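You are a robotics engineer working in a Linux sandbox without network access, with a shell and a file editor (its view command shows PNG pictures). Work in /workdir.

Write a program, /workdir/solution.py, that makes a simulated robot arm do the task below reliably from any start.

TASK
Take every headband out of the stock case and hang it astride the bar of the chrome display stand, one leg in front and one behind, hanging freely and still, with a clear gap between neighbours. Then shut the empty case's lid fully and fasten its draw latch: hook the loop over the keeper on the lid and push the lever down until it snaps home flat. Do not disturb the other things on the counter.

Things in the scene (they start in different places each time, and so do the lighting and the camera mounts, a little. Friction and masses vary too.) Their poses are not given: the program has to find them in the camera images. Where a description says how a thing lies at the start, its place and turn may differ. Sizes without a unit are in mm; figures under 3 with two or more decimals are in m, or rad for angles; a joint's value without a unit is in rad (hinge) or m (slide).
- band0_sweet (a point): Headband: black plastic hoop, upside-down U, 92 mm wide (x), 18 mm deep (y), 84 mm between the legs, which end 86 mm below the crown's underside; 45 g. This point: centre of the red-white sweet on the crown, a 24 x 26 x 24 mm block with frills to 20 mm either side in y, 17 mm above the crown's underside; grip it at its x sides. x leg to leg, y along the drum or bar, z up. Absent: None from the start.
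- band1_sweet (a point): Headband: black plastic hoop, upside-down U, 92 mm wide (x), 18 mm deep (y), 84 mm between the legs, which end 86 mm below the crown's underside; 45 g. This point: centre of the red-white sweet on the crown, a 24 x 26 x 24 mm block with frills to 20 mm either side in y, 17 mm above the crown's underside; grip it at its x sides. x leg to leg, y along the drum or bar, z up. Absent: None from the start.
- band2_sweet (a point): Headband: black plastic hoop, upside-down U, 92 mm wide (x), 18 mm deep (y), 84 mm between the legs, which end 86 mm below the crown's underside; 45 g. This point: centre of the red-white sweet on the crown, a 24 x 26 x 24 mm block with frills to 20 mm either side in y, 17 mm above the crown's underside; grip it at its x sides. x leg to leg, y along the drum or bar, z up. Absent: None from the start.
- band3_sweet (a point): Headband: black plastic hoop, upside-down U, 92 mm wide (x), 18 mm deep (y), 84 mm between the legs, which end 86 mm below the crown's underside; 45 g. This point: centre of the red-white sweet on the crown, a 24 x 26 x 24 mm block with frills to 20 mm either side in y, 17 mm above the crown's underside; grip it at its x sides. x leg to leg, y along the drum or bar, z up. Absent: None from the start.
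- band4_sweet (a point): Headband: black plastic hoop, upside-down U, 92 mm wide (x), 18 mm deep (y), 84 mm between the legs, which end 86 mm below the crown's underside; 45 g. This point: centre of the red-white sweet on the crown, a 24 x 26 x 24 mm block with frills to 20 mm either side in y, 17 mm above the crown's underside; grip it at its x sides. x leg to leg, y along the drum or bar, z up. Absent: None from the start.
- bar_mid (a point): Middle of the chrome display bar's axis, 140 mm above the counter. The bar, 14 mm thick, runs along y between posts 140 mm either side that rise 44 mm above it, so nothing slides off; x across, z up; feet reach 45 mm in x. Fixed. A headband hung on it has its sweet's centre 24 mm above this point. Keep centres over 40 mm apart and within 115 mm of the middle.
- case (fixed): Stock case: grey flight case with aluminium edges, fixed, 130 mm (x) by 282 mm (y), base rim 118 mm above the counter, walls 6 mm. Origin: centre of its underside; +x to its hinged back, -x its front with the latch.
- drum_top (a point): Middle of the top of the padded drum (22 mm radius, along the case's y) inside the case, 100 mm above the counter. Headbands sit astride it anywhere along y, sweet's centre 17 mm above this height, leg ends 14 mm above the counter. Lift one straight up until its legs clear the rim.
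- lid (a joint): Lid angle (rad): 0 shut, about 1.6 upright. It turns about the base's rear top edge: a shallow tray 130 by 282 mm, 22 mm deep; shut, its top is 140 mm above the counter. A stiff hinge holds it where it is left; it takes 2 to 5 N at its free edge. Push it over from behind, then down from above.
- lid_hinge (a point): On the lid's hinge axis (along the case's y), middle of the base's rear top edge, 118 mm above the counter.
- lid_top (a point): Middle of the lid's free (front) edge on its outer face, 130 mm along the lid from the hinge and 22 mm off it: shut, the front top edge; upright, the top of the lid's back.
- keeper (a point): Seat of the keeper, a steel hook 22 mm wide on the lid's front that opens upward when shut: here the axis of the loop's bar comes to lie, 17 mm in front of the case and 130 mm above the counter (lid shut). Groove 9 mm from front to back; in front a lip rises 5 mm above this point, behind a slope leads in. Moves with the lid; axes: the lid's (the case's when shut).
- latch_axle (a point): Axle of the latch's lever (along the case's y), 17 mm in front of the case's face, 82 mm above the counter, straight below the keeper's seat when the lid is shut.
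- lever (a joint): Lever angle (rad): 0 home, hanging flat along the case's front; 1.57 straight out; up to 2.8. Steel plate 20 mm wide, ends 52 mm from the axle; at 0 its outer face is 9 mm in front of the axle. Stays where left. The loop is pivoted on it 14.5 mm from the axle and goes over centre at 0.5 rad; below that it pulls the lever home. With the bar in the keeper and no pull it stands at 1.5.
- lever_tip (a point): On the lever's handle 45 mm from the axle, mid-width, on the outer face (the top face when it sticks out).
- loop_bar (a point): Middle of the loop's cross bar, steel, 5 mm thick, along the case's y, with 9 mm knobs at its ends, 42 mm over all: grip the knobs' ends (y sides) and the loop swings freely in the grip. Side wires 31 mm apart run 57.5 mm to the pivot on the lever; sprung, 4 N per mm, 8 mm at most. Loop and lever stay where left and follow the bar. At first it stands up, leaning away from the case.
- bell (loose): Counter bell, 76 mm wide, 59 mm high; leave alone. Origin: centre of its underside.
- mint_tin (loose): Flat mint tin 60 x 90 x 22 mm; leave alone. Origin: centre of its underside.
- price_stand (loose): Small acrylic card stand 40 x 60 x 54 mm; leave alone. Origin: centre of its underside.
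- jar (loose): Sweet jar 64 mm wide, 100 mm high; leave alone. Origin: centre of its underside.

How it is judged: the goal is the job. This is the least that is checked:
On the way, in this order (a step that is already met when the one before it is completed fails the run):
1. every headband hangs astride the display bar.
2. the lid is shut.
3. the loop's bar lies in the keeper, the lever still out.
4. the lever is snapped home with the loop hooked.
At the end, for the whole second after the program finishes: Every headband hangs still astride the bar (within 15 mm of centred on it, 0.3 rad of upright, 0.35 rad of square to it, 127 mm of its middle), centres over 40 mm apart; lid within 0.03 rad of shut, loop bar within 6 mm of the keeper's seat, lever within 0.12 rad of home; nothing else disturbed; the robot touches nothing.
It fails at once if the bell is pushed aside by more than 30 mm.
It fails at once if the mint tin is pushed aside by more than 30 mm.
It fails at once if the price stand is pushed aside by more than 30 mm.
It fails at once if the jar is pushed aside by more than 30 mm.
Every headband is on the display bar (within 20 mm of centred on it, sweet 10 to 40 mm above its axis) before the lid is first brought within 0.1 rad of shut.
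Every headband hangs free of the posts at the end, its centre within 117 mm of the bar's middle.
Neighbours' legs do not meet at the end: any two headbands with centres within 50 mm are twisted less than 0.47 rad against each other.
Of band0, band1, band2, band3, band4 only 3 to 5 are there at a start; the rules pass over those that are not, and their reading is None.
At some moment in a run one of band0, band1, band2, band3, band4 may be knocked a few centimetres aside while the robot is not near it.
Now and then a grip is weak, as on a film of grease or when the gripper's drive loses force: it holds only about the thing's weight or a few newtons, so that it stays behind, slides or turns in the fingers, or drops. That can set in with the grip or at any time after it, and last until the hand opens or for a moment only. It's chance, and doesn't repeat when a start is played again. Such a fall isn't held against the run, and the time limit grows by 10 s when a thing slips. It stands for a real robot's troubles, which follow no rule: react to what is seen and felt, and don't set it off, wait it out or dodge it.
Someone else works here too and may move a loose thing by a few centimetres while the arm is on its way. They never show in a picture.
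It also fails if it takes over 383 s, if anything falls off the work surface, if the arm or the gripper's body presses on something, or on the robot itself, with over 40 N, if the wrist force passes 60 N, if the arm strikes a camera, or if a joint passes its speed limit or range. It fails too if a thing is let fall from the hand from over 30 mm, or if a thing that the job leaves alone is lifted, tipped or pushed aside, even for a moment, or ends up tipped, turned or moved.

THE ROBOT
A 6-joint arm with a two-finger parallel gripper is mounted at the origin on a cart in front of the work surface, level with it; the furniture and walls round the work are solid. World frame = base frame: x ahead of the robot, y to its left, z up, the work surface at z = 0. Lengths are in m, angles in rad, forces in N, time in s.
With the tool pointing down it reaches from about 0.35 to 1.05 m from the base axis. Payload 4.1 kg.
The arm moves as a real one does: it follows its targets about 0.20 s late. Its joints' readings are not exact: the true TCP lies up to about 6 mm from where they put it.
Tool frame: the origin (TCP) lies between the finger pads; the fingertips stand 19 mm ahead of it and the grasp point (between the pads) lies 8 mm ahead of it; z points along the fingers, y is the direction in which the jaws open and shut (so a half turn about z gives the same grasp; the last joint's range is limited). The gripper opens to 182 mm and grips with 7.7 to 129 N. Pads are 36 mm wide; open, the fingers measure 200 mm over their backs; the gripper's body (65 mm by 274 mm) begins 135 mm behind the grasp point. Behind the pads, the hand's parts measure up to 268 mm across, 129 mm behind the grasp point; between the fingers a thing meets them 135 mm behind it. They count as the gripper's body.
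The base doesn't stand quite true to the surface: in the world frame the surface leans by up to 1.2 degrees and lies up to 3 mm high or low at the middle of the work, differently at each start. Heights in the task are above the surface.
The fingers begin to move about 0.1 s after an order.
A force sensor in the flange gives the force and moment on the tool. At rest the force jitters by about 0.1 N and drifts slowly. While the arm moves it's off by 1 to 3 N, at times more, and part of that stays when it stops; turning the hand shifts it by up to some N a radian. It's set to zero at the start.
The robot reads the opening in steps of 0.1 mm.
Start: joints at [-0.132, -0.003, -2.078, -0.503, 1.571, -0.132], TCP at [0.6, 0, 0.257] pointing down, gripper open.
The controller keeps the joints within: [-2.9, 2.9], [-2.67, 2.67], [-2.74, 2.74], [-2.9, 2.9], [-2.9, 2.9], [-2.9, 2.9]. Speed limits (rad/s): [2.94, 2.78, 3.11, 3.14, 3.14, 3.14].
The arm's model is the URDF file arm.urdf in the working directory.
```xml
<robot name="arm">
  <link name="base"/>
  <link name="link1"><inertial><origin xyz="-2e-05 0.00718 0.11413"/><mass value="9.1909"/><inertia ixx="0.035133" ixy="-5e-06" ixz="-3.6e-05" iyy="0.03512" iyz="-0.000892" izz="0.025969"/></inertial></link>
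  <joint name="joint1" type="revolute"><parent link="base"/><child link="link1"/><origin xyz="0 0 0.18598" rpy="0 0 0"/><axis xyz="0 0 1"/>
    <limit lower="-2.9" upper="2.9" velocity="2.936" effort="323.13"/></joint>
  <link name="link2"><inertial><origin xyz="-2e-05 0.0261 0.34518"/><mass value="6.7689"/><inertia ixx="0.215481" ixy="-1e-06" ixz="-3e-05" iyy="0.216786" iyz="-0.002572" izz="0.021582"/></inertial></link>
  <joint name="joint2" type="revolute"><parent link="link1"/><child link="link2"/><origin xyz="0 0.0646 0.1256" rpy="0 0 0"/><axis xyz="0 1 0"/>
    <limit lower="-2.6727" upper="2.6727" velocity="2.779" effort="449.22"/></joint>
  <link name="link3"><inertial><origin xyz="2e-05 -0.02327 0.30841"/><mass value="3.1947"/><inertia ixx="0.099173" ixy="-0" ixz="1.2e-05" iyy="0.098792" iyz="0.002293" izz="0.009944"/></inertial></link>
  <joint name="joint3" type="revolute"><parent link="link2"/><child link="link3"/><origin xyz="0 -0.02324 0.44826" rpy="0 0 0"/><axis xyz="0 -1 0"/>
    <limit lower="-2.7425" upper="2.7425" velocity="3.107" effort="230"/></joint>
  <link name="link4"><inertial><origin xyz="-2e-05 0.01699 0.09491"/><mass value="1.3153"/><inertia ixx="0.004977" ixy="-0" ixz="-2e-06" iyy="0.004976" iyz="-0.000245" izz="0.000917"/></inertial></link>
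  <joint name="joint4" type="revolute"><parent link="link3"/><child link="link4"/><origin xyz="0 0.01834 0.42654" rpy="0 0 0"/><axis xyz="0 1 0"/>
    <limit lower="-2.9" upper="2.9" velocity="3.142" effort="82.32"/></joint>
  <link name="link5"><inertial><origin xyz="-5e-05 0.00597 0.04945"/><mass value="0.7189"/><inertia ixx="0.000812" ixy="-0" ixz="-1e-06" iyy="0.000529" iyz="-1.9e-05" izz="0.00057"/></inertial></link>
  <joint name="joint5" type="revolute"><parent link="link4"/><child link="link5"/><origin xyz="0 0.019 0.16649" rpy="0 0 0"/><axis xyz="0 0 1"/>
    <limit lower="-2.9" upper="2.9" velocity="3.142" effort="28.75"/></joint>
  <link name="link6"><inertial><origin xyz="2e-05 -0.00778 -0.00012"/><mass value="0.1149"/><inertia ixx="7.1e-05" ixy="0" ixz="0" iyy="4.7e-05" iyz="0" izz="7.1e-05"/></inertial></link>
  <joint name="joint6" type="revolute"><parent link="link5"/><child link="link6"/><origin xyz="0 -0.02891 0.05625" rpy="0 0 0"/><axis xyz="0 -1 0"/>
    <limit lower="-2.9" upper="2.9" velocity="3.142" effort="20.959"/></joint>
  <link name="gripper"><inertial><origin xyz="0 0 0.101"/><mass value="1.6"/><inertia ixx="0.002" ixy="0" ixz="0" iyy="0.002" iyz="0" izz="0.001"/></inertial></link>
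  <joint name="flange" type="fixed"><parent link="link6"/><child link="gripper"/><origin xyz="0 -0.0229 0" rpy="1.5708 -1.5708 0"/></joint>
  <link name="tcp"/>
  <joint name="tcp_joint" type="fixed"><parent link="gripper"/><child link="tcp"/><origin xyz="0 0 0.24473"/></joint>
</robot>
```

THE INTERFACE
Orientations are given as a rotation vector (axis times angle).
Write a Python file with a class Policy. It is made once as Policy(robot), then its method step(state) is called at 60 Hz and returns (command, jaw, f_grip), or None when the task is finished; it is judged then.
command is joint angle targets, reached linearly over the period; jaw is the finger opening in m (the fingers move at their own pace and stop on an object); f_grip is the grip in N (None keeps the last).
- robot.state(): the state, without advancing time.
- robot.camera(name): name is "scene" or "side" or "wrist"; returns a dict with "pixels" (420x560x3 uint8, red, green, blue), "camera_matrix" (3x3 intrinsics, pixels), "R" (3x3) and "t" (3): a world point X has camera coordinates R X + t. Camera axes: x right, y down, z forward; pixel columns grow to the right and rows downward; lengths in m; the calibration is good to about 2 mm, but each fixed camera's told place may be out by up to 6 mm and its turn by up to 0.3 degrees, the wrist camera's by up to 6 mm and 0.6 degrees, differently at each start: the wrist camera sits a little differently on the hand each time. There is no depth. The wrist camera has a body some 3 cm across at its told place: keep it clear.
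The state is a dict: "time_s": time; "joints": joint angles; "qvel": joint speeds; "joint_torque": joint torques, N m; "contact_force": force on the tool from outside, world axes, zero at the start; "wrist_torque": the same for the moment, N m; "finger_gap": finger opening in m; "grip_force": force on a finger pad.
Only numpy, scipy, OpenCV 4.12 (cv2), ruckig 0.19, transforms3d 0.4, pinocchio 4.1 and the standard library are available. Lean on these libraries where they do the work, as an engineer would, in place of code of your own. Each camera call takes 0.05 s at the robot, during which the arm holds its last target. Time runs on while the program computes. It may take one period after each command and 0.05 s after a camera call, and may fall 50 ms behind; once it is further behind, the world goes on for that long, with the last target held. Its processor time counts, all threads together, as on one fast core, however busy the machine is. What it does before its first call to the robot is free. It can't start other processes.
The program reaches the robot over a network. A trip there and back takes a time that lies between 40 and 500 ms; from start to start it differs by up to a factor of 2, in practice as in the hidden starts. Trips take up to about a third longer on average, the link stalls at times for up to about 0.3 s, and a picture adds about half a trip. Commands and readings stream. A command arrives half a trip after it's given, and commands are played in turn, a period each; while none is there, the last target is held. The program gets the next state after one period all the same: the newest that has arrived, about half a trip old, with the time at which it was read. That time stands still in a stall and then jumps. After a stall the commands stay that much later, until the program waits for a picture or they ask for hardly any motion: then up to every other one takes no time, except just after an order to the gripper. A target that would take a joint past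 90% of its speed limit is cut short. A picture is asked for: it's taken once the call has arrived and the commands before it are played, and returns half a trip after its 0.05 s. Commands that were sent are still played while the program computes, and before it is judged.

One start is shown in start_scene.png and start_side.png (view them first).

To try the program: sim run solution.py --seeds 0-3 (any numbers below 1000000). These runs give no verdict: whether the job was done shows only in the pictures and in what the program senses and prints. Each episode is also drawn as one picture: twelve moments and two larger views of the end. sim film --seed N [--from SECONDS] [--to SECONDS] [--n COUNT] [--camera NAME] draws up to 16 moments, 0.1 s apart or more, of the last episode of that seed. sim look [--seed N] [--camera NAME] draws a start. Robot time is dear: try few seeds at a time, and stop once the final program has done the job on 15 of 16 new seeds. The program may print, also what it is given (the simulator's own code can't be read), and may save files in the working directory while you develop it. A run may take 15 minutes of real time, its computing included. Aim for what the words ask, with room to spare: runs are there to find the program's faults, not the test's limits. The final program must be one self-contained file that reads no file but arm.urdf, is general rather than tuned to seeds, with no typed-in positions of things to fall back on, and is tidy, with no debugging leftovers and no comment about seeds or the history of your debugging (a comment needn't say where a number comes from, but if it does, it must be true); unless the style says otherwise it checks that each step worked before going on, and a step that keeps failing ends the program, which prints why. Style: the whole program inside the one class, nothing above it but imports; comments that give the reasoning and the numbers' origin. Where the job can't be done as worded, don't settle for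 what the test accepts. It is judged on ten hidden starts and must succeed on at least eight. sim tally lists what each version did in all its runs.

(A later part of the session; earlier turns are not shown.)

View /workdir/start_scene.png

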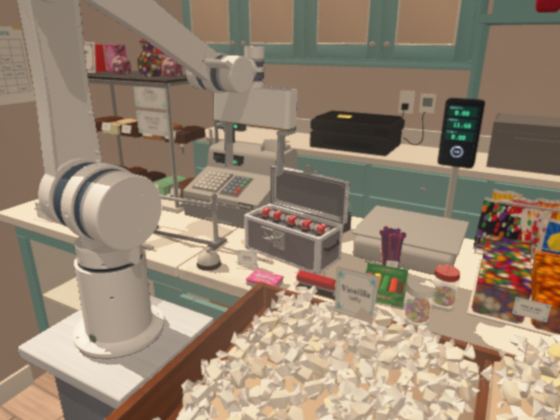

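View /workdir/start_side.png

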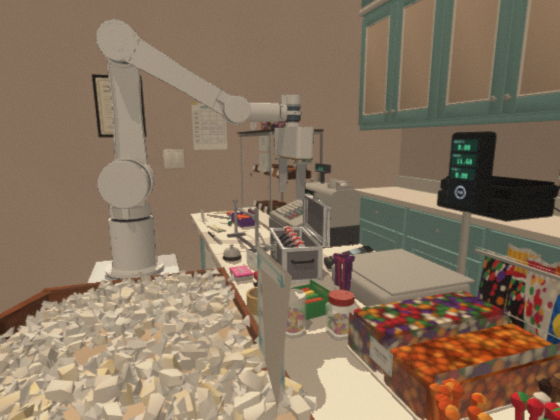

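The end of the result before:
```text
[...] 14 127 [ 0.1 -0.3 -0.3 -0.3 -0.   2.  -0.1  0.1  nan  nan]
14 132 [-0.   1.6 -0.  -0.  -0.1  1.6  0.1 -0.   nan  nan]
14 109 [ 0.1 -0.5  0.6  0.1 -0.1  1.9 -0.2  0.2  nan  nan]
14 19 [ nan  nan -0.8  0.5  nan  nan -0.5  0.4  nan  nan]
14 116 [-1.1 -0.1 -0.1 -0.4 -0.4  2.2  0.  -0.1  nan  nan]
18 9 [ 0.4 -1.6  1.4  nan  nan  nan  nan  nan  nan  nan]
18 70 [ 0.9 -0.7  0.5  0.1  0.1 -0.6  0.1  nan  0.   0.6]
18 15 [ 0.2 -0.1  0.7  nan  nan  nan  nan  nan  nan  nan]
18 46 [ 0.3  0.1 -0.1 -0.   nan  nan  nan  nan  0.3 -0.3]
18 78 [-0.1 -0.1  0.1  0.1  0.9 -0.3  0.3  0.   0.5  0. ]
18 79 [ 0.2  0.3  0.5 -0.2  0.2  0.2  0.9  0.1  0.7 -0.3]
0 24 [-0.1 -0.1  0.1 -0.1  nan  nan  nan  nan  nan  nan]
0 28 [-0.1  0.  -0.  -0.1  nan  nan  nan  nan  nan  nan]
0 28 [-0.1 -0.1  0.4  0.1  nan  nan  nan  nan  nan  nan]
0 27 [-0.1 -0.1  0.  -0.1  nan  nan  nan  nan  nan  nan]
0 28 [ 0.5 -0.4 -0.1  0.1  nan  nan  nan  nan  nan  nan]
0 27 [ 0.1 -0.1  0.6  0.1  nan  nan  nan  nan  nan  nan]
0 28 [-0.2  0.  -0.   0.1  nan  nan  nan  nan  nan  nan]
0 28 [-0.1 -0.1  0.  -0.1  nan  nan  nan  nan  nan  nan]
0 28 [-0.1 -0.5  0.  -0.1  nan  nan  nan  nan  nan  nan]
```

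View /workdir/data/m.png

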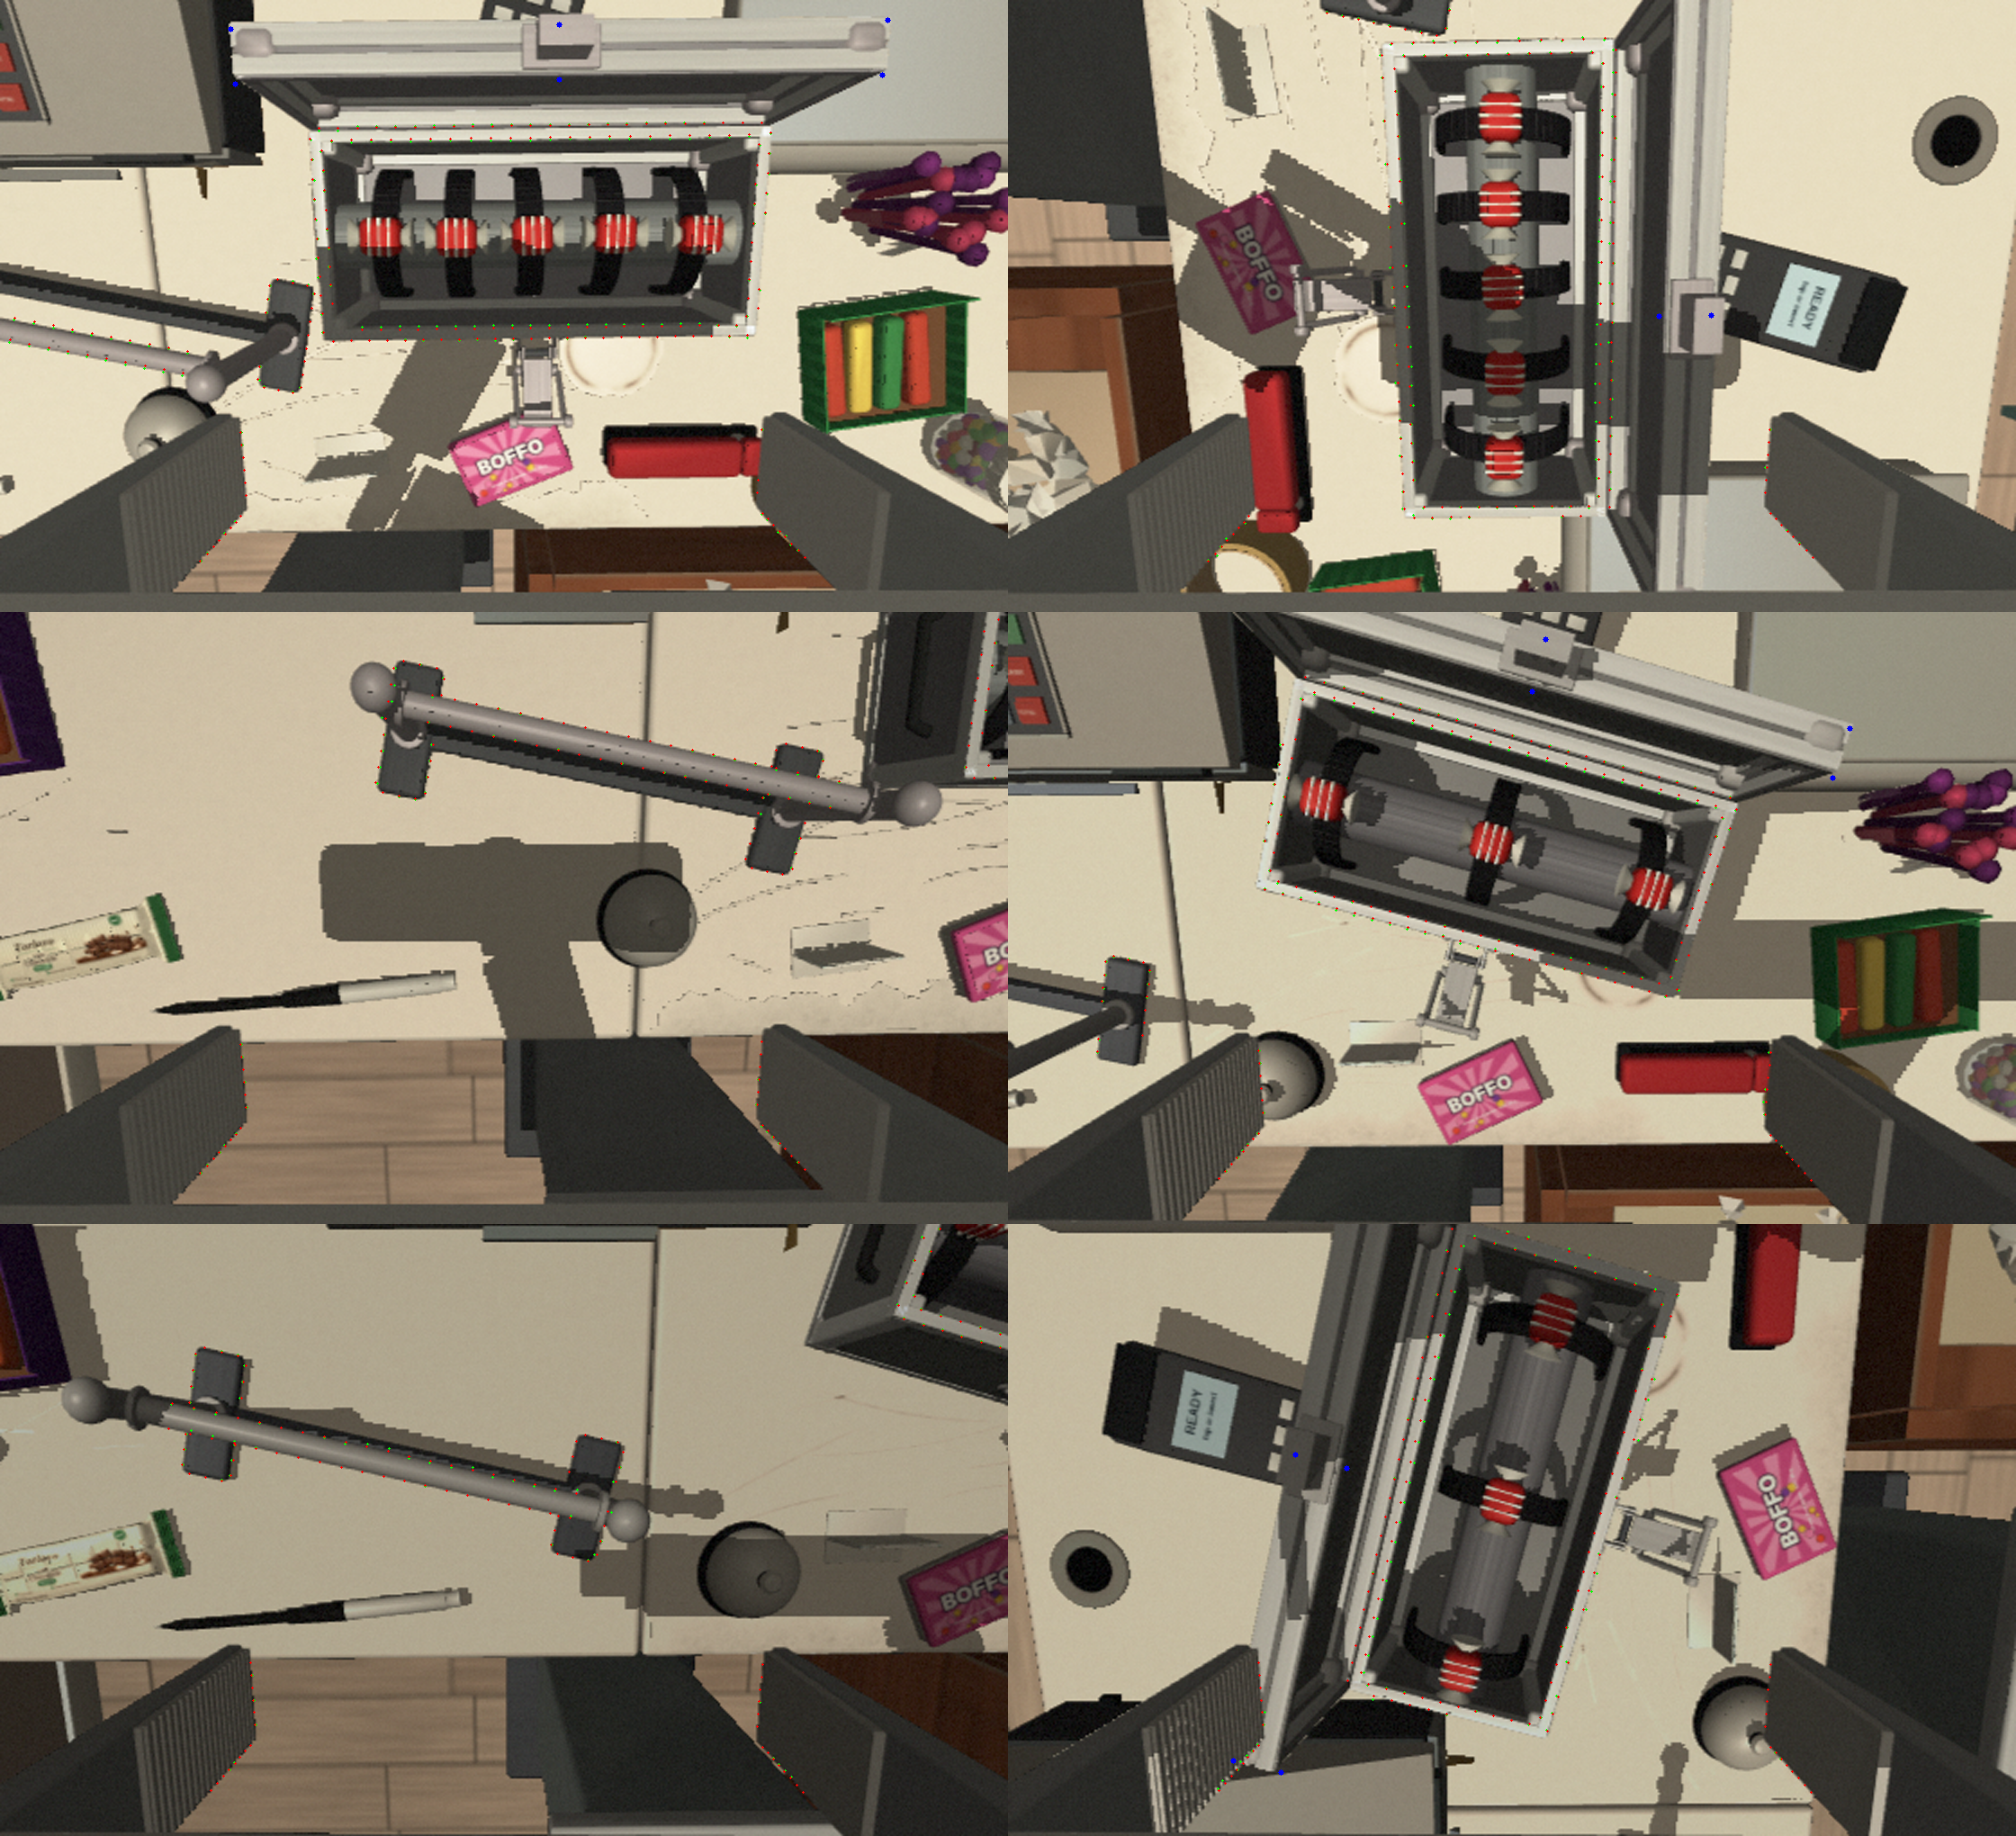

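```bash
cd /workdir; cat > solution.py <<'E'
import cv2
import numpy as np
import pinocchio as pin
import ruckig
from scipy.optimize import least_squares
from scipy.spatial.transform import Rotation


class Policy:
    class Failed(Exception):
        pass

    RATE = 60
    MOUNT, JOINTS, LEAN, CASE, STAND = slice(0, 6), slice(6, 12), slice(12, 14), slice(14, 18), slice(18, 22)
    SPREAD = np.array([.004] * 3 + [.007] * 3 + [.003] * 6 + [.015] * 2 + [10, 10, .01, 10] * 2)
    TIP, PAD, BODY = .019, .018, .127
    ON_DRUM, ON_BAR, TRAVEL = .117, .164, .31
    ACROSS = np.pi / 2

    def __init__(self, robot):
        cv2.setNumThreads(1)
        self.robot = robot
        self.model = pin.buildModelFromUrdf("arm.urdf")
        self.data = self.model.createData()
        self.tcp = self.model.getFrameId("tcp")
        self.est = np.zeros(22)
        self.random = np.random.default_rng(0)
        self.state = robot.state()
        self.q = np.array(self.state["joints"])
        self.jaw, self.grip = .182, 20.
        shot = robot.camera("wrist")
        self.K = np.array(shot["camera_matrix"])
        self.told_mount = np.linalg.inv(self.told_pose(shot) @ self.fk(self.q))
        self.job = self.run()

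    def step(self, state):
        self.state = state
        try:
            next(self.job)
        except StopIteration:
            return None
        except self.Failed as why:
            print("Stopped:", why)
            return None
        return self.q.copy(), self.jaw, self.grip

    def run(self):
        yield from self.survey()
        yield from self.hang_all()
        yield from self.shut_lid()
        yield from self.fasten_latch()

    # ---- geometry

    @staticmethod
    def pose(x=0., y=0., z=0., yaw=0., pitch=0., roll=0.):
        T = np.eye(4)
        T[:3, :3] = pin.rpy.rpyToMatrix(float(roll), float(pitch), float(yaw))
        T[:3, 3] = x, y, z
        return T

    @staticmethod
    def apply(T, points):
        return np.asarray(points) @ T[:3, :3].T + T[:3, 3]

    def fk(self, q):
        pin.framesForwardKinematics(self.model, self.data, q)
        return self.data.oMf[self.tcp].homogeneous.copy()

    def ik(self, T, q):
        for _ in range(40):
            A = self.fk(q)
            e = np.r_[T[:3, 3] - A[:3, 3], pin.log3(T[:3, :3] @ A[:3, :3].T)]
            if np.abs(e).max() < 1e-5:
                return q if np.all(np.abs(q) < self.model.upperPositionLimit - .03) else None
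            J = pin.computeFrameJacobian(self.model, self.data, q, self.tcp, pin.LOCAL_WORLD_ALIGNED)
            dq = np.linalg.solve(J.T @ J + 1e-6 * np.eye(6), J.T @ e)
            q = q + dq / max(1., np.abs(dq).max() / .3)
        return None

    def frame(self, part, est=None):
        est = self.est if est is None else est
        x, y, z, yaw = est[part]
        return self.pose(x, y, z, 0, *est[self.LEAN]) @ self.pose(yaw=yaw)

    @property
    def case(self):
        return self.frame(self.CASE)

    @property
    def stand(self):
        return self.frame(self.STAND)

    def lid_frame(self, angle):
        return self.case @ self.pose(.065, 0, .118, pitch=angle)

    @property
    def target(self):
        return self.fk(self.q + self.est[self.JOINTS])

    @property
    def reached(self):
        return self.fk(self.state["joints"] + self.est[self.JOINTS])

    def hand(self, frame, point, yaw=0., lean=0., at=(0, 0, 0)):
        return frame @ self.pose(*point, pitch=-lean) @ self.pose(yaw=yaw, roll=np.pi) @ self.pose(*np.negative(at))

    def aimed(self, frame, point, distance, yaw=0., lean=0.):
        return self.hand(frame, point, yaw, lean, self.apply(self.told_mount, (0, -.15 * distance, distance)))

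    # ---- motion

    def progress(self, duration, ramp):
        task, curve = ruckig.InputParameter(1), ruckig.Trajectory(1)
        speed = 1 / max(duration, .02)
        task.current_position, task.target_position = [0.], [1.]
        task.max_velocity, task.max_acceleration, task.max_jerk = [speed], [2 * speed / ramp], [4 * speed / ramp ** 2]
        ruckig.Ruckig(1).calculate(task, curve)
        times = np.linspace(0, curve.duration, int(curve.duration * self.RATE) + 2)[1:]
        return [curve.at_time(t)[0][0] for t in times]

    def follow(self, path, duration, limit=None, ramp=.5):
        rest = np.array(self.state["contact_force"])
        for s in self.progress(duration, ramp):
            q = self.ik(path(s), self.q + self.est[self.JOINTS])
            if q is None:
                raise self.Failed("a pose on the way is out of the arm's reach")
            yield from self.glide(q - self.est[self.JOINTS], 2.)
            if limit and np.linalg.norm(self.state["contact_force"] - rest) > limit:
                yield from self.glide(np.array(self.state["joints"]), .5)
                yield from self.settle()
                return False
        return True

    def glide(self, q, speed):
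        for self.q in np.linspace(self.q, q, int(np.abs(q - self.q).max() * self.RATE / speed) + 2)[1:]:
            yield

    def line(self, A, B):
        shift, turn = B[:3, 3] - A[:3, 3], pin.log3(B[:3, :3] @ A[:3, :3].T)
        return (lambda s: pin.SE3(pin.exp3(s * turn) @ A[:3, :3], A[:3, 3] + s * shift).homogeneous,
                np.linalg.norm(shift), np.linalg.norm(turn))

    def move(self, T, speed=.3, limit=None):
        path, length, angle = self.line(self.target, T)
        return (yield from self.follow(path, max(length, .22 * angle) / speed, limit, .5 if speed > .1 else .3))

    def rise(self, height, speed=.2, limit=None):
        T = self.target
        T[:3, 3] += self.case[:3, 2] * max(0., height - T[2, 3])
        return (yield from self.move(T, speed, limit))

    def wait(self, seconds):
        forces = []
        for _ in range(round(seconds * self.RATE)):
            yield
            forces.append(self.state["contact_force"])
        return np.mean(forces, axis=0)

    def settle(self):
        yield from self.wait(.55)
        for _ in range(self.RATE):
            if np.abs(self.state["joints"] - self.q).max() < .001:
                break
            yield

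    def open_to(self, gap):
        self.jaw = gap
        for _ in range(4 * self.RATE):
            yield
            if abs(self.state["finger_gap"] - gap) < .002:
                return
        raise self.Failed("the fingers do not reach the opening asked for")

    def close(self, force):
        self.jaw, self.grip = 0., force
        gaps = []
        for _ in range(3 * self.RATE):
            yield
            gaps.append(self.state["finger_gap"])
            if len(gaps) > 20 and np.ptp(gaps[-20:]) < .0003 and (self.state["grip_force"] > force / 3 or gaps[-1] < .002):
                break
        return gaps[-1]

    # ---- camera

    @staticmethod
    def told_pose(shot):
        return pin.SE3(np.array(shot["R"]), np.array(shot["t"])).homogeneous

    def to_camera(self, view, part, est=None):
        est = self.est if est is None else est
        mount = self.told_mount @ self.pose(*est[self.MOUNT])
        if part is self.MOUNT:
            return np.linalg.inv(mount)
        T = np.linalg.inv(self.fk(view["q"] + est[self.JOINTS]) @ mount)
        return T @ (self.frame(part, est) if isinstance(part, slice) else part)

    def project(self, T, points):
        p = self.apply(T, points) @ self.K.T
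        return p[..., :2] / np.maximum(p[..., 2:], 1e-3)

    def ray(self, view, part, pixel):
        T = np.linalg.inv(self.to_camera(view, part))
        return T[:3, 3], T[:3, :3] @ np.linalg.solve(self.K, np.r_[pixel, 1])

    def look(self, T=None):
        if T is not None:
            yield from self.move(T)
        yield from self.settle()
        return self.make_view(self.robot.camera("wrist"), self.state["finger_gap"])

    def make_view(self, shot, gap):
        rgb = np.asarray(shot["pixels"])
        view = dict(rgb=rgb, grey=cv2.cvtColor(rgb, cv2.COLOR_RGB2GRAY).astype(np.float32), gap=gap,
                    q=self.ik(np.linalg.inv(self.told_mount @ self.told_pose(shot)), self.q))
        view["log"] = cv2.GaussianBlur(np.log(view["grey"] + 10), (0, 0), .7)
        view["free"] = np.zeros(rgb.shape[:2], np.uint8)
        view["free"][2:325 if gap > .17 else 300, 2:-2] = 1
        for side in (-1, 1):
            finger = [(x, side * (gap / 2 + y), z) for x in (-.021, .021)
                      for y, z in ((-.001, .021), (.011, .021), (-.001, -.11), (.028, -.11))]
            corners = self.project(self.to_camera(view, self.MOUNT), finger)
            cv2.fillConvexPoly(view["free"], cv2.convexHull(corners.round().astype(np.int32)), 0)
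        return view

    @staticmethod
    def lookup(image, pixels):
        grid = pixels.reshape(len(pixels), -1, 2).astype(np.float32)
        return cv2.remap(image, grid, None, cv2.INTER_LINEAR).reshape(pixels.shape[:-1])

    # ---- edges

    @staticmethod
    def outline(y, z, hx, hy, sign):
        c = [(a * hx, y + b * hy, z) for a, b in ((-1, -1), (1, -1), (1, 1), (-1, 1))]
        return [(c[i], c[(i + 1) % 4], 0., sign) for i in range(4)]

    def case_edges(self):
        return self.outline(0, .118, .066, .142, 0) + self.outline(0, .118, .059, .135, -1)

    def stand_edges(self):
        return (self.outline(-.14, .008, .045, .0175, -1) + self.outline(.14, .008, .045, .0175, -1)
                + [((0, -.12, .14), (0, .12, .14), r, 0) for r in (-.007, .007)])

    def pad_edges(self, gap):
        return [edge for y in (-gap / 2, gap / 2) for edge in (((-.015, y, self.TIP), (.013, y, self.TIP), 0., 0),
                                                               ((-self.PAD, y, .015), (-self.PAD, y, -.025), 0., 0))]

    @staticmethod
    def sample(edges, step):
        rows = []
        for a, b, radius, sign in edges:
            d = np.subtract(b, a)
            n = max(1, round(np.linalg.norm(d) / step))
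            rows += [np.r_[a + d * (i + .5) / n, d / np.linalg.norm(d), radius, sign] for i in range(n)]
        return np.array(rows)

    def edge_pixels(self, T, samples):
        side = np.cross(np.linalg.inv(T)[:3, 3] - samples[..., :3], samples[..., 3:6])
        points = samples[..., :3] + side * samples[..., 6:7] / np.linalg.norm(side, axis=-1, keepdims=True)
        u = self.project(T, points)
        t = self.project(T, points + 1e-3 * samples[..., 3:6]) - u
        t /= np.linalg.norm(t, axis=-1, keepdims=True) + 1e-12
        return points, u, t, t[..., ::-1] * (1, -1)

    def match_edges(self, view, part, samples, reach):
        points, u, t, n = self.edge_pixels(self.to_camera(view, part), samples)
        d = np.arange(-reach - 1.5, reach + 1.6, .5)
        grid = u[:, None, None] + d[:, None, None] * n[:, None, None] + np.arange(-2, 3)[:, None] * t[:, None, None]
        profile = self.lookup(view["grey"], grid).mean(2)
        step = profile[:, 4:] - profile[:, :-4]
        step = np.where(samples[:, 7:] == 0, np.abs(step), step * samples[:, 7:])
        contrast = (step / (profile[:, 4:] + profile[:, :-4] + 20))[:, 1:-1]
        peak = (step[:, 1:-1] >= step[:, :-2]) & (step[:, 1:-1] > step[:, 2:])
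        score = peak * np.minimum(contrast, .25) * np.exp(-(d[3:-3] / reach) ** 2)
        i, k = np.arange(len(u)), score.argmax(1)
        a, b, c = step[i, k], step[i, k + 1], step[i, k + 2]
        found = u + n * (d[3:-3][k] + .25 * (a - c) / np.minimum(a - 2 * b + c, -1e-6))[:, None]
        ok = score[i, k] > .04
        if part is not self.MOUNT:
            ok &= self.lookup(view["free"], u) > 0
        return points[ok], found[ok], n[ok]

    def edge_support(self, views, part, samples):
        total, count = 0., 0.
        for view in views:
            _, u, t, n = self.edge_pixels(self.to_camera(view, part), samples)
            across, along = (np.abs(self.lookup(view["log"], u + d) - self.lookup(view["log"], u - d)) for d in (n, t))
            free = self.lookup(view["free"], u)
            total = total + (free * (across - along) / (np.hypot(across, along) + .2)).sum(1)
            count = count + free.sum(1)
        return total / np.maximum(count, samples.shape[1] * len(views) / 2)

    def placed(self, samples, frames):
        return np.array([np.c_[self.apply(T, samples[:, :3]), samples[:, 3:6] @ T[:3, :3].T, samples[:, 6:]] for T in frames])

    def search(self, views, edges):
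        cell, size, middle = .003, np.array([170, 300]), (.58, 0)
        to_plane = np.array([[cell, 0, -cell * (size[1] - 1) / 2], [0, cell, -cell * (size[0] - 1) / 2], [0, 0, 1]])
        candidates = []
        for yaw in np.arange(-.8, .81, .03):
            total = np.zeros(size, np.float32)
            for view, z in ((v, z) for v in views for z in {edge[0][2] for edge in edges}):
                H = self.K @ self.to_camera(view, self.pose(*middle, z, yaw))[:3, [1, 0, 3]] @ to_plane
                flat, free = (cv2.warpPerspective(view[k], H, size[::-1], flags=cv2.INTER_LINEAR | cv2.WARP_INVERSE_MAP)
                              for k in ("log", "free"))
                slope = [np.clip(cv2.Sobel(flat, -1, k, 1 - k, ksize=1), -.5, .5) * cv2.erode(free, None) for k in (0, 1)]
                for a, b, radius, sign in (edge for edge in edges if edge[0][2] == z):
                    length = np.linalg.norm(np.subtract(b, a))
                    left = np.array([a[1] - b[1], b[0] - a[0]]) / length
                    k, n = int(abs(left[1]) > .5), int(length / cell) | 1
                    vote = (slope[k] * float(left[k] * sign) if sign else np.abs(slope[k])) - .5 * np.abs(slope[1 - k])
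                    vote = cv2.dilate(cv2.blur(vote, (1, n) if k else (n, 1)), None)
                    offset = (np.add(a, b)[:2] / 2 + radius * left) / cell
                    total += np.sqrt(length) * np.roll(vote, -offset.round().astype(int), (0, 1))
            peak = np.unravel_index(total.argmax(), size)
            place = self.apply(self.pose(*middle, 0, yaw), np.r_[(peak - (size - 1) / 2) * cell, 0])
            candidates.append((total[peak], *place, yaw))
        return max(candidates)[1:]

    def fit(self, views, reaches):
        shapes = [(self.CASE, self.sample(self.case_edges(), .012)), (self.STAND, self.sample(self.stand_edges(), .012))]
        for reach in reaches:
            matches = [(view, part, *self.match_edges(view, part, samples, reach)) for view in views
                       for part, samples in shapes + [(self.MOUNT, self.sample(self.pad_edges(view["gap"]), .005))]]

            def misses(est, which=matches):
                return np.concatenate([((self.project(self.to_camera(view, part, est), points) - found) * normal).sum(1)
                                       for view, part, points, found, normal in which])

            def cost(est):
                r, scale = misses(est), reach / 5
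                return np.r_[np.sign(r) * scale * np.sqrt(np.log1p((r / scale) ** 2)), est / self.SPREAD]
            self.est = least_squares(cost, self.est, x_scale=.003, max_nfev=8).x
        return [np.sum(np.abs(misses(self.est, [m for m in matches if m[1] is part])) < 1) / len(samples)
                for part, samples in shapes]

    def lid_angle(self, views, angles):
        edges = [((-.131, -.13, z), (-.131, .13, z), 0., 0) for z in (0, .023)]
        edges += [((-.125, y, z), (-.02, y, z), 0., 0) for y in (-.142, .142) for z in (0, .023)]
        support = self.edge_support(views, np.eye(4), self.placed(self.sample(edges, .01), map(self.lid_frame, angles)))
        return angles[support.argmax()]

    def survey(self):
        views = []
        for x, y in ((.46, .18), (.5, 0), (.48, -.18)):
            views.append((yield from self.look(self.hand(np.eye(4), (x, y, .42)))))
        self.est[self.CASE] = self.search(views, self.case_edges())
        self.est[self.STAND] = self.search(views, self.stand_edges())
        self.fit(views, (10, 6))
        for frame, point, distance, yaw, lean in (
                (self.case, (0, 0, .118), .43, -self.ACROSS, 0), (self.case, (0.02, 0, .118), .42, 0, .4),
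                (self.case, (0, 0, .118), .43, self.ACROSS, 0), (self.stand, (0, 0, .1), .44, 0, -.35),
                (self.stand, (0, 0, .1), .44, self.ACROSS, .15)):
            views.append((yield from self.look(self.aimed(frame, point, distance, yaw, lean))))
        seen = self.fit(views, (8, 6, 4, 3, 2))
        if min(seen) < 1.5:
            raise self.Failed("the case or the stand was not found in the pictures")
        self.lid = self.lid_angle(views, np.arange(1.2, 2.2, .005))
        self.count = max(len(self.sweets_along(view, self.case, self.ON_DRUM)) for view in views[3:6])
        print(f"{self.count} headbands in the case, lid at {self.lid:.2f} rad", seen)

    # ---- headbands

    def red_blobs(self, view):
        r, g, b = cv2.split(cv2.GaussianBlur(view["rgb"], (0, 0), .7).astype(np.float32))
        red = ((r > 1.7 * g + 8) & (r > 1.7 * b + 8) & (np.abs(g - b) < .2 * r)).astype(np.uint8)
        red = cv2.morphologyEx(red, cv2.MORPH_CLOSE, cv2.getStructuringElement(cv2.MORPH_ELLIPSE, (5, 5)))
        blobs = []
        for contour in cv2.findContours(red, cv2.RETR_EXTERNAL, cv2.CHAIN_APPROX_SIMPLE)[0]:
            m = cv2.moments(cv2.convexHull(contour))
            if m["m00"] > 60:
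                blobs.append((np.array([m["m10"], m["m01"]]) / m["m00"], np.sqrt(m["m00"]) / self.K[0, 0]))
        return blobs

    def sweets_along(self, view, frame, height):
        found = []
        for pixel, size in self.red_blobs(view):
            eye, d = self.ray(view, frame, pixel)
            depth = (height - eye[2]) / d[2]
            p = eye + depth * d
            if abs(p[0]) < .035 and abs(p[1]) < .135 and .014 < size * depth < .032:
                found.append(p)
        return sorted(found, key=lambda p: -p[1])

    def lid_clearance(self, T):
        points = [(-.131, y, z) for y in np.linspace(-.142, .142, 30) for z in (0, .023)]
        points += [(-.155, y, z) for y in (-.011, .011) for z in (.005, .019)]
        p = self.apply(np.linalg.inv(T) @ self.lid_frame(self.lid), points)
        return np.max([np.abs(p[:, 0]) - .0325, np.abs(p[:, 1]) - .137, p[:, 2] + self.BODY], axis=0).min()

    def holding(self):
        return .019 < self.state["finger_gap"] < .031

    def hang_all(self):
        at = (0, 0, .011)
        slots = np.linspace(1, -1, self.count) * min(.1, .03 * (self.count - 1))
        nxt = 0.
        yield from self.open_to(.09)
        k = 0
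        for _ in range(8):
            if k == self.count: break
            self.jaw = .09
            view = yield from self.look(self.aimed(self.case, (-.01, 0, .118), .41, self.ACROSS))
            p = self.sweets_along(view, self.case, self.ON_DRUM)[0]
            self.jaw = .052
            view = yield from self.look(self.hand(self.case, (0, p[1], .2), self.ACROSS, 0, at))
            p2 = min(self.sweets_along(view, self.case, self.ON_DRUM), key=lambda s: abs(s[1] - p[1]))
            for lean in np.arange(0, .35, .01):
                T = self.hand(self.case, p2 + (-.02 * lean, 0, .012 * lean), self.ACROSS, lean, at)
                if self.lid_clearance(T) > .005:
                    break
            print(p, p2, lean)
            yield from self.move(self.pose(z=.035) @ T)
            ok = yield from self.move(T, .05, 8)
            yield from self.settle()
            gap = yield from self.close(20)
            ok2 = yield from self.move(self.hand(self.case, (0, p2[1], self.ON_DRUM + .03), self.ACROSS, 0, at), .06, 12)
            yield from self.rise(self.TRAVEL)
            yield from self.look()
            print(ok, ok2, gap, self.state["finger_gap"])
            if not self.holding(): continue
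            view = yield from self.look(self.hand(self.stand, (0, slots[k], .3), self.ACROSS, 0, at))
            print(self.state["finger_gap"], self.sweets_along(view, self.stand, self.ON_BAR))
            yield from self.move(self.hand(self.stand, (0, slots[k], self.ON_BAR + .022), self.ACROSS, 0, at), .15, 10)
            ok = yield from self.move(self.hand(self.stand, (0, slots[k], self.ON_BAR + .002 + .012 * lean), self.ACROSS, 0, at), .02, 4)
            yield from self.settle()
            yield from self.open_to(.06)
            yield from self.rise(self.TRAVEL)
            view = yield from self.look()
            print(ok, self.sweets_along(view, self.stand, self.ON_BAR))
            k += 1

    # ---- lid

    def press(self, direction, rest, force, travel, step=.001):
        for _ in range(round(travel / step)):
            yield from self.move(self.pose(*direction * step) @ self.target, .02)
            yield from self.wait(.8)
            felt = (rest - (yield from self.wait(.1))) @ direction
            print(felt, self.apply(np.linalg.inv(self.case), [self.target[:3, 3], self.reached[:3, 3]]).ravel())
            if felt > force:
                return True
        return False

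    def shut_lid(self):
        def pusher(angle):
            point = self.apply(np.linalg.inv(self.case) @ self.lid_frame(angle), (-.11, 0, .022))
            return self.hand(self.case, point, at=(-self.PAD, 0, self.TIP))
        self.jaw = 0.
        start = self.lid + .18
        yield from self.move(self.pose(z=.08) @ pusher(start))
        yield from self.move(pusher(start), .08, 8)
        yield from self.settle()
        rest = yield from self.wait(.2)
        print((yield from self.follow(lambda s: pusher(start + s * (.05 - start)), 4., 20)))
        yield from self.press(-self.case[:3, 2], rest, 12, .012)
        yield from self.rise(.2)

    def fasten_latch(self):
        self.jaw = .1
        for d, yaw, lean in ((.32, 0, 0), (.3, 0, .5), (.31, .9, .3), (.32, self.ACROSS, 0)):
            yield from self.look(self.aimed(self.case, (-.1, 0, .11), d, yaw, lean))
        yield from self.look(self.aimed(self.case @ self.pose(-.1, 0, .11, roll=-.5), (0, 0, 0), .31, self.ACROSS))
E
cat > dev/wrap.py <<'E'

import pickle as _pk
np.set_printoptions(precision=4,suppress=True,linewidth=170)
_Base=Policy
class Policy(_Base):
    def __init__(s,robot):
        s._v=[];s._l=[]
        super().__init__(robot)
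    def make_view(s,shot,gap):
        import sys
        f=sys._getframe(2)
        s._v.append(dict(shot=shot,gap=gap,q=s.q.copy(),est=s.est.copy(),t=s.state['time_s'],pixels=shot['pixels'],who=f.f_code.co_name))
        return super().make_view(shot,gap)
    def step(s,st):
        try: r=super().step(st)
        except Exception:
            import traceback;print(traceback.format_exc());r=None
        g=s.job;names=[]
        while g is not None and hasattr(g,'gi_code'): names.append(g.gi_code.co_name);g=g.gi_yieldfrom
        s._l.append((st,s.q.copy(),s.jaw,'/'.join(names[1:])))
        if r is None:
            n='data/r_%05d.pkl'%(int(abs(s.est[14])*1e3)*1000+int(abs(s.est[15])*1e3))
            _pk.dump((s._v,s._l,dict(K=s.K,told_mount=s.told_mount,est=s.est,lid=getattr(s,'lid',0))),open(n,'wb'));print(n,(s.est*1e3).round(1))
        return r
E
cat > dev/run.sh <<'E'
#!/bin/bash
cd /workdir; cat solution.py dev/wrap.py $2 > dev/try.py; sim run dev/try.py --seeds $1
E
chmod +x dev/run.sh; dev/run.sh 3
```

```text
seed 3: ran (148.37 s, 1.95 s of it while the program computed)
  peaks (forces smoothed over 0.04 s; joint_speed as a share of its limit): {'wrist_N': 34.58, 'joint_speed': 0.58}; upsets: ['band4 knocked at 41.8 s']
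  printed:
    5 headbands in the case, lid at 1.62 rad [np.float64(4.343283582089552), np.float64(3.892857142857143)]
    [0.001  0.1015 0.117 ] [0.001  0.0998 0.117 ] 0.0
    True True 0.024198 0.024198
    0.024198 []
    True [array([0.0011, 0.1094, 0.164 ])]
    [-0.0001  0.053   0.117 ] [-0.0003  0.0522  0.117 ] 0.0
    True True 0.023976 0.023976
    0.023976 [array([-0.0004,  0.1086,  0.164 ])]
    True [array([-0.0006,  0.1087,  0.164 ]), array([0.0001, 0.0503, 0.164 ])]
    [0.0005 0.0044 0.117 ] [0.0001 0.004  0.117 ] 0.21
    True False 0.025752 0.024642
    0.024642 [array([-0.0007,  0.1093,  0.164 ]), array([-0.    ,  0.0503,  0.164 ])]
    True [array([-0.0007,  0.1093,  0.164 ]), array([-0.0002,  0.0502,  0.164 ]), array([-0.0016,  0.0008,  0.164 ])]
    [ 0.0009 -0.048   0.117 ] [ 0.0004 -0.0484  0.117 ] 0.21
    True False 0.025863 0.024753
    0.024753 [array([-0.0009,  0.1094,  0.164 ]), array([-0.0001,  0.0509,  0.164 ]), array([-0.0024,  0.0008,  0.164 ])]
    True [array([-0.0011,  0.1096,  0.164 ]), array([-0.0002,  0.0508,  0.164 ]), array([-0.0025,  0.0008,  0.164 ]), array([-0.0003, -0.0496,  0.164 ])]
    [-0.0004 -0.1025  0.117 ] [-0.0009 -0.1031  0.117 ] 0.0
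    True True 0.023976 0.023976
    0.023976 [array([-0.0002,  0.0512,  0.164 ]), array([-0.0024,  0.0013,  0.164 ]), array([-0.0026, -0.0499,  0.164 ])]
    True [array([-0.0002,  0.0514,  0.164 ]), array([-0.0022,  0.0013,  0.164 ]), array([-0.0027, -0.0498,  0.164 ]), array([ 0.0005, -0.0986,  0.164 ])]
    True
    0.42897094149732584 [-0.0258  0.      0.1635 -0.0257  0.      0.1635]
    0.3132326468605881 [-0.0258  0.      0.1625 -0.026   0.0001  0.1622]
    -0.10501393896990259 [-0.0258  0.      0.1615 -0.0256 -0.0001  0.1616]
    0.7201087188122781 [-0.0258  0.      0.1605 -0.0259  0.0001  0.1603]
    -0.08259851228614581 [-0.0258  0.      0.1595 -0.0254 -0.0003  0.1599]
    27.69914000883912 [-0.0258  0.      0.1585 -0.0253 -0.0003  0.1596]
    Stopped: a pose on the way is out of the arm's reach
    data/r_557213.pkl [  -0.6    0.9    5.1    3.7    6.2    5.2    0.     4.    -2.     4.5    3.3    7.4  -19.2    3.9  557.7 -213.3   -3.8    4.9  504.4  123.    -2.2 -205.1]
seed 3 drawn, picture: /workdir/pics/film_5_3.png
1 run
```

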